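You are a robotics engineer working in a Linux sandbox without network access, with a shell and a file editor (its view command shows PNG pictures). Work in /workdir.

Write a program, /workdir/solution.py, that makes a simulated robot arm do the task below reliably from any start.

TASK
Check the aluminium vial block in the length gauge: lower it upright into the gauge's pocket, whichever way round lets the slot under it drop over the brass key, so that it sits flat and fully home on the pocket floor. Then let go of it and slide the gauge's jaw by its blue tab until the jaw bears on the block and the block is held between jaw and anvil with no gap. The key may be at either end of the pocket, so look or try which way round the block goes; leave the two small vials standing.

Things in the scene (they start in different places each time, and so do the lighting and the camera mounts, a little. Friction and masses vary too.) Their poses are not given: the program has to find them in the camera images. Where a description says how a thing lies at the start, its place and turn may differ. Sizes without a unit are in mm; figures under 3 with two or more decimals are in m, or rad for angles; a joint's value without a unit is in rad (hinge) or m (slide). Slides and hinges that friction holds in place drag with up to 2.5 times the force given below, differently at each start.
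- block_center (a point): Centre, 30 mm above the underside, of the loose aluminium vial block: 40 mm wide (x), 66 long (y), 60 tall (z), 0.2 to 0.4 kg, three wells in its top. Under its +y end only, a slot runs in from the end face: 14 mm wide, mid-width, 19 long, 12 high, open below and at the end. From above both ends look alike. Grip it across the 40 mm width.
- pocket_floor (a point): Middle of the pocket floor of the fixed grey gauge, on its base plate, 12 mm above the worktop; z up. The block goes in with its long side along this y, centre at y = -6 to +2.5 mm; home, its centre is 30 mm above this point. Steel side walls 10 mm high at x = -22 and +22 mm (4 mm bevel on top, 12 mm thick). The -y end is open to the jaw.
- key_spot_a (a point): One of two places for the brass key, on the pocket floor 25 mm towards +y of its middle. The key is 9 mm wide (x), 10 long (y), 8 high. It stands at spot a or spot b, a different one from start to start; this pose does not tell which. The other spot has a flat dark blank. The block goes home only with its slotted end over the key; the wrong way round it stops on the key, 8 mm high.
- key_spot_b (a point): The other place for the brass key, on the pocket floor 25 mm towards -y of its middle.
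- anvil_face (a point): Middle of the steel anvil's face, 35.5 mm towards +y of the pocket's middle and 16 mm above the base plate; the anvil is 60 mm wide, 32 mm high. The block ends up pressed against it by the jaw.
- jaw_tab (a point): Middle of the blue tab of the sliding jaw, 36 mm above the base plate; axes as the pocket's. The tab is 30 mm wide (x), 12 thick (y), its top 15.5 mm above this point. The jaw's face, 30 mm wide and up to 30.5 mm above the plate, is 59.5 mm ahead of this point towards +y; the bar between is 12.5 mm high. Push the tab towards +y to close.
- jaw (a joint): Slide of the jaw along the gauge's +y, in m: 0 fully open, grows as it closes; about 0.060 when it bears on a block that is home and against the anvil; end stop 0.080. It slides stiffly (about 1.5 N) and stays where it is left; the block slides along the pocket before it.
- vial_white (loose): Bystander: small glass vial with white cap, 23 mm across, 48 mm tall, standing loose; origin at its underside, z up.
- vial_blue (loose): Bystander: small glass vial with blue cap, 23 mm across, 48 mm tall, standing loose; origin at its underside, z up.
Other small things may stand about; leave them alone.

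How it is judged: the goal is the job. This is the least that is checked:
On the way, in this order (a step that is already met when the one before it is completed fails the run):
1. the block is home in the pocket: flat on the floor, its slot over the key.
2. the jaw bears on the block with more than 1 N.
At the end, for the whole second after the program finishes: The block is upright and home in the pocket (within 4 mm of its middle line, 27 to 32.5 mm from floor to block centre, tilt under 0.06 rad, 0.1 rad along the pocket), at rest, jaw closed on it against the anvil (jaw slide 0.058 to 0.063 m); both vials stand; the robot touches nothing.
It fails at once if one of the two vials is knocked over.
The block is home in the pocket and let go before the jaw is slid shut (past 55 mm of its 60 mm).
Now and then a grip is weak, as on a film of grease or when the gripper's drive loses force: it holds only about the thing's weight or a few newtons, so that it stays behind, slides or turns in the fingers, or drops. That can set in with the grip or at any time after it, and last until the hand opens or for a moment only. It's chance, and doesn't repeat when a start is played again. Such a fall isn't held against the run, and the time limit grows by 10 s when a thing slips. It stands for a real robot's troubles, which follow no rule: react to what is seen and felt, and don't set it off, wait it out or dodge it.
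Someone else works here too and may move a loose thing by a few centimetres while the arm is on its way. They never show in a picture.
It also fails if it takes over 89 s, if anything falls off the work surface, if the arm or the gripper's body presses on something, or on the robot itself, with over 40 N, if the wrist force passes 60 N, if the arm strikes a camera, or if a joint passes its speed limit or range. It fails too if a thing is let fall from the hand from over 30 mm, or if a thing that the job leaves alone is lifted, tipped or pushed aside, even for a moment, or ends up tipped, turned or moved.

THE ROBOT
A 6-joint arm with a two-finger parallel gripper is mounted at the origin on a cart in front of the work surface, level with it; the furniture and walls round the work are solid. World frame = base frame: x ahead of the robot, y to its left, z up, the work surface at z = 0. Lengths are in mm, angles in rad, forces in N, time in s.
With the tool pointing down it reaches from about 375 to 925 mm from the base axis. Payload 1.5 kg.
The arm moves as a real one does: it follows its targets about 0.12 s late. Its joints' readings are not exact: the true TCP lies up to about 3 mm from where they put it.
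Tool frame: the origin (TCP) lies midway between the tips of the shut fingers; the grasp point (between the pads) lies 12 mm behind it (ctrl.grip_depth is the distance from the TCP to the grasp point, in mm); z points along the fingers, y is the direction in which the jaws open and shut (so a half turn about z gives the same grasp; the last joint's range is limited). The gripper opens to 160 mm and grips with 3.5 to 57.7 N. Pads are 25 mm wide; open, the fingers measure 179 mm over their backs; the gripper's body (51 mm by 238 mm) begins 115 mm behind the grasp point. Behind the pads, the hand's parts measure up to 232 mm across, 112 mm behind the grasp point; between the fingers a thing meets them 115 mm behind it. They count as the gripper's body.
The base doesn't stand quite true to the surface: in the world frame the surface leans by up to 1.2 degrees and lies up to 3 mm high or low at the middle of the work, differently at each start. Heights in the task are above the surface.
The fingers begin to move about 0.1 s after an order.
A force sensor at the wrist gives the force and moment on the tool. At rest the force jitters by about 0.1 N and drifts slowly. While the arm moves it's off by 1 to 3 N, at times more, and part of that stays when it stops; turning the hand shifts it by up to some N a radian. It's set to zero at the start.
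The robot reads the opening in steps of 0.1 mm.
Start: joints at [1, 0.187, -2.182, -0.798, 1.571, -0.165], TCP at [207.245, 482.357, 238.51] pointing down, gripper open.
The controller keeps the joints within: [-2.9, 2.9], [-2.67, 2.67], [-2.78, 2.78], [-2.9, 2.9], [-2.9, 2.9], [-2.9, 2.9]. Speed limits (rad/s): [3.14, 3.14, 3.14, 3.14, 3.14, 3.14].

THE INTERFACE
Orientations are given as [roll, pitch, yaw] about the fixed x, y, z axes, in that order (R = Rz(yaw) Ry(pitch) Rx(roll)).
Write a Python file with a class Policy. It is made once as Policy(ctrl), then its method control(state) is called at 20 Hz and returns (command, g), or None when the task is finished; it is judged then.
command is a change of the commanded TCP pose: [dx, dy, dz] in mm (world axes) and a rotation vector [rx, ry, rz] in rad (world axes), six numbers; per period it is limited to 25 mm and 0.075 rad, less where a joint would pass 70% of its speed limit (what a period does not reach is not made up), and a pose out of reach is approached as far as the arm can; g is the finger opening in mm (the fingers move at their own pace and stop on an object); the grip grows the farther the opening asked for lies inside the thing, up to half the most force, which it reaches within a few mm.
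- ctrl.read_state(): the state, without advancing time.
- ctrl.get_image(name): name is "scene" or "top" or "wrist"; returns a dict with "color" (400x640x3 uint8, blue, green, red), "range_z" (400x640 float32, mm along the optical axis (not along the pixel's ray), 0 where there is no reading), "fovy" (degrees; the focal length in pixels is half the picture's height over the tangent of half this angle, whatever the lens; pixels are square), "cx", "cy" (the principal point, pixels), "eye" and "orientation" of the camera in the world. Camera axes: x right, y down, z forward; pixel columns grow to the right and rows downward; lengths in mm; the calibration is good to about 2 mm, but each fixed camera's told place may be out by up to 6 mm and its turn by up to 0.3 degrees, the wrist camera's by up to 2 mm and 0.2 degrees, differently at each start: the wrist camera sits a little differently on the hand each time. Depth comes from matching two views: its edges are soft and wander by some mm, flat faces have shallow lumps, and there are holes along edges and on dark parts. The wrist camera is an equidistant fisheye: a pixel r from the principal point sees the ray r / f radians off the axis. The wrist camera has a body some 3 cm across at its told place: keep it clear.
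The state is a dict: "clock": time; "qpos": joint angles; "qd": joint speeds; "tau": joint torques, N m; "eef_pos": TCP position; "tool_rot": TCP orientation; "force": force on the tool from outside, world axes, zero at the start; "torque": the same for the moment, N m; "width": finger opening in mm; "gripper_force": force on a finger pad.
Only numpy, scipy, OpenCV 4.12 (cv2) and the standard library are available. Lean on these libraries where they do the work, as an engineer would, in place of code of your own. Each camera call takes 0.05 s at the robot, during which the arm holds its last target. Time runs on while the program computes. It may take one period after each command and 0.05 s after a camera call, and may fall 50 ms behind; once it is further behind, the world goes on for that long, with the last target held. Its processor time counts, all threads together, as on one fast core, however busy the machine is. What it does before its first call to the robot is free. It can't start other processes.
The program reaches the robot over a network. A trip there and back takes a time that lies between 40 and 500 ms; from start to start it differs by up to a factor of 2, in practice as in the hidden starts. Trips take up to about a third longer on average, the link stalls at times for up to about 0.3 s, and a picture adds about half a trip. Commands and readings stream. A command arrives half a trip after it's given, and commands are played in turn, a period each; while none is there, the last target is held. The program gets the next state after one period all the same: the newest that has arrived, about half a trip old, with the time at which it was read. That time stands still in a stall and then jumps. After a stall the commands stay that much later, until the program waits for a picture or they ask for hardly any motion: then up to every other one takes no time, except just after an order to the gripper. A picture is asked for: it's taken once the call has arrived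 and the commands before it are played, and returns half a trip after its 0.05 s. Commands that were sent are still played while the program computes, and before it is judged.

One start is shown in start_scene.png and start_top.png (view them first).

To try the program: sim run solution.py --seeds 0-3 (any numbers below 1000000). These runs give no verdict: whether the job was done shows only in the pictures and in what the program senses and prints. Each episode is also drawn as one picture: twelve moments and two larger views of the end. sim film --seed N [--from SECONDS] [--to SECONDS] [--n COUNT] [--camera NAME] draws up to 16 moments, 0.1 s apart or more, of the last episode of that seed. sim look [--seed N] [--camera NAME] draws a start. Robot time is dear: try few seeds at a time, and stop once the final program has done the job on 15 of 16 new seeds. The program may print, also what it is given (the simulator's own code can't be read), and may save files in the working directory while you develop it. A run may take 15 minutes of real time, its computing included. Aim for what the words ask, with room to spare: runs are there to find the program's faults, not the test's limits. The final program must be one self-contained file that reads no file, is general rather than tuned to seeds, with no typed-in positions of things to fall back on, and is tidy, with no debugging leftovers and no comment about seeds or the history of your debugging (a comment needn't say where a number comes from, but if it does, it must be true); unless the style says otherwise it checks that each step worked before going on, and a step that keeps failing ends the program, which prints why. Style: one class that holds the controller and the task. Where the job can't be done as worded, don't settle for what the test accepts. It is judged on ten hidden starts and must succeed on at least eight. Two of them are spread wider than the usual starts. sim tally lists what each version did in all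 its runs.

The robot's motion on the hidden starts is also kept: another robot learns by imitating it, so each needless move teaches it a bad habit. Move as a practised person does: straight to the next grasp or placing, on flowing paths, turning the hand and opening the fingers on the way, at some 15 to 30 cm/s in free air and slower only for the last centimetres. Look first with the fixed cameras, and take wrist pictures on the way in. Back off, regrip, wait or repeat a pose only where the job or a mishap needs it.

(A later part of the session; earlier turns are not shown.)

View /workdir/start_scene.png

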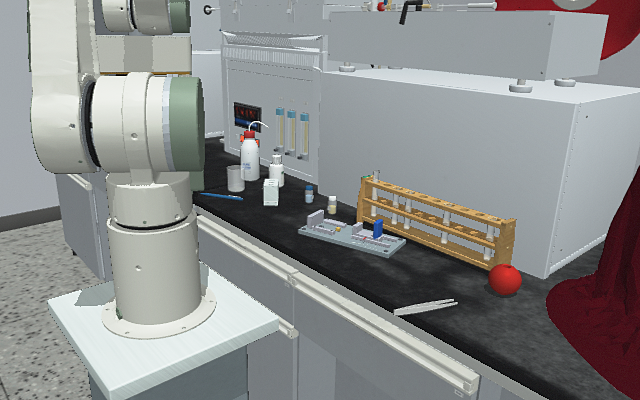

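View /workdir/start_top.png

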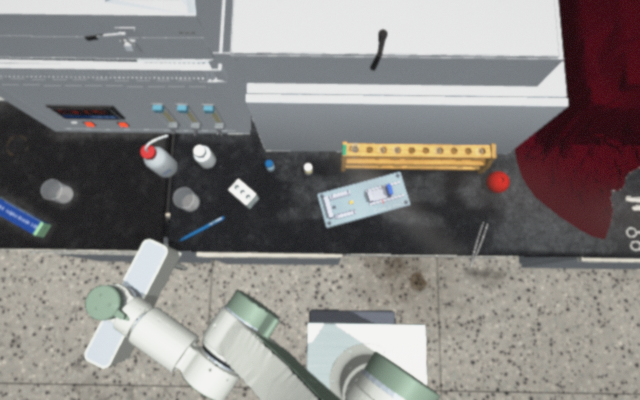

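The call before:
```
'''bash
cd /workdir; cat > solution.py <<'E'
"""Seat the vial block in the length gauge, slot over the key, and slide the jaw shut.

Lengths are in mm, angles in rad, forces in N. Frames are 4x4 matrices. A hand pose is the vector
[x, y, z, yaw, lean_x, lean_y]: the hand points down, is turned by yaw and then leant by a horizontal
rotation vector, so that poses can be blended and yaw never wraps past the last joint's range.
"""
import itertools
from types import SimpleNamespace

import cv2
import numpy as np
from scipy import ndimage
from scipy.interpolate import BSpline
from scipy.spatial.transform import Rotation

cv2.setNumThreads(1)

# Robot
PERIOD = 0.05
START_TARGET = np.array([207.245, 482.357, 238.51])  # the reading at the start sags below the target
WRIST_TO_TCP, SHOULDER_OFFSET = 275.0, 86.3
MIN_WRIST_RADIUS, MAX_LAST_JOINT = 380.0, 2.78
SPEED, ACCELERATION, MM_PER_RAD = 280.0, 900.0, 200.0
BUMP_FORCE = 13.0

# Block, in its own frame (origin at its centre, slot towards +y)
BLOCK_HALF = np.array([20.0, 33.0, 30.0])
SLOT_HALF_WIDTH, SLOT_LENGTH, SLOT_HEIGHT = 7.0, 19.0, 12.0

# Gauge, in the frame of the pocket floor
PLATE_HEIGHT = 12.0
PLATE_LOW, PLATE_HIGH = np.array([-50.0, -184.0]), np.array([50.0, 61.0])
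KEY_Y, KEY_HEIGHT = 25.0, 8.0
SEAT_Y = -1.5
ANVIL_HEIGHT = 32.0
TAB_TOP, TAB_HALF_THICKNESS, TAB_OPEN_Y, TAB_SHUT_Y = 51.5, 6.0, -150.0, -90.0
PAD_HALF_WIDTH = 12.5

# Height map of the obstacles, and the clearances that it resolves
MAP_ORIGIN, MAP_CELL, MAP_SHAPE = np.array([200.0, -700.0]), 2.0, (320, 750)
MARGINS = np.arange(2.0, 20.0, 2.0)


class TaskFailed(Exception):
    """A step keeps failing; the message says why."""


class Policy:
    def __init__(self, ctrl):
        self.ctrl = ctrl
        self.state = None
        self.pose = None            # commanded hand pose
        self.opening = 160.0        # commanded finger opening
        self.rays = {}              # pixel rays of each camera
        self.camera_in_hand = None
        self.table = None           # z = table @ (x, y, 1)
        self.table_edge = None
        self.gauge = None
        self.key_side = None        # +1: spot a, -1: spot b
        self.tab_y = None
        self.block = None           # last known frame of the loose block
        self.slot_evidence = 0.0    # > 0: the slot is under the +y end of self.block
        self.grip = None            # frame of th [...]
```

View /workdir/m.png

```text
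0 0.20 0.02 B [481.61 302.14  34.36] G [489.61 -86.98  11.87] -140.0 -1 edge 350 [-6.75 -6.51] grasp [1.24 0.01 0.  ] 40.0 76.0 24.0 18.0 18.0 False
Traceback (most recent call last):
  File "/workdir/t4.py", line 13, in <module>
    p.survey();t=time.process_time()-t
    ~~~~~~~~^^
  File "/workdir/solution.py", line 110, in survey
    raise TaskFailed("the top camera does not show both the gauge and the block")
solution.TaskFailed: the top camera does not show both the gauge and the block
```

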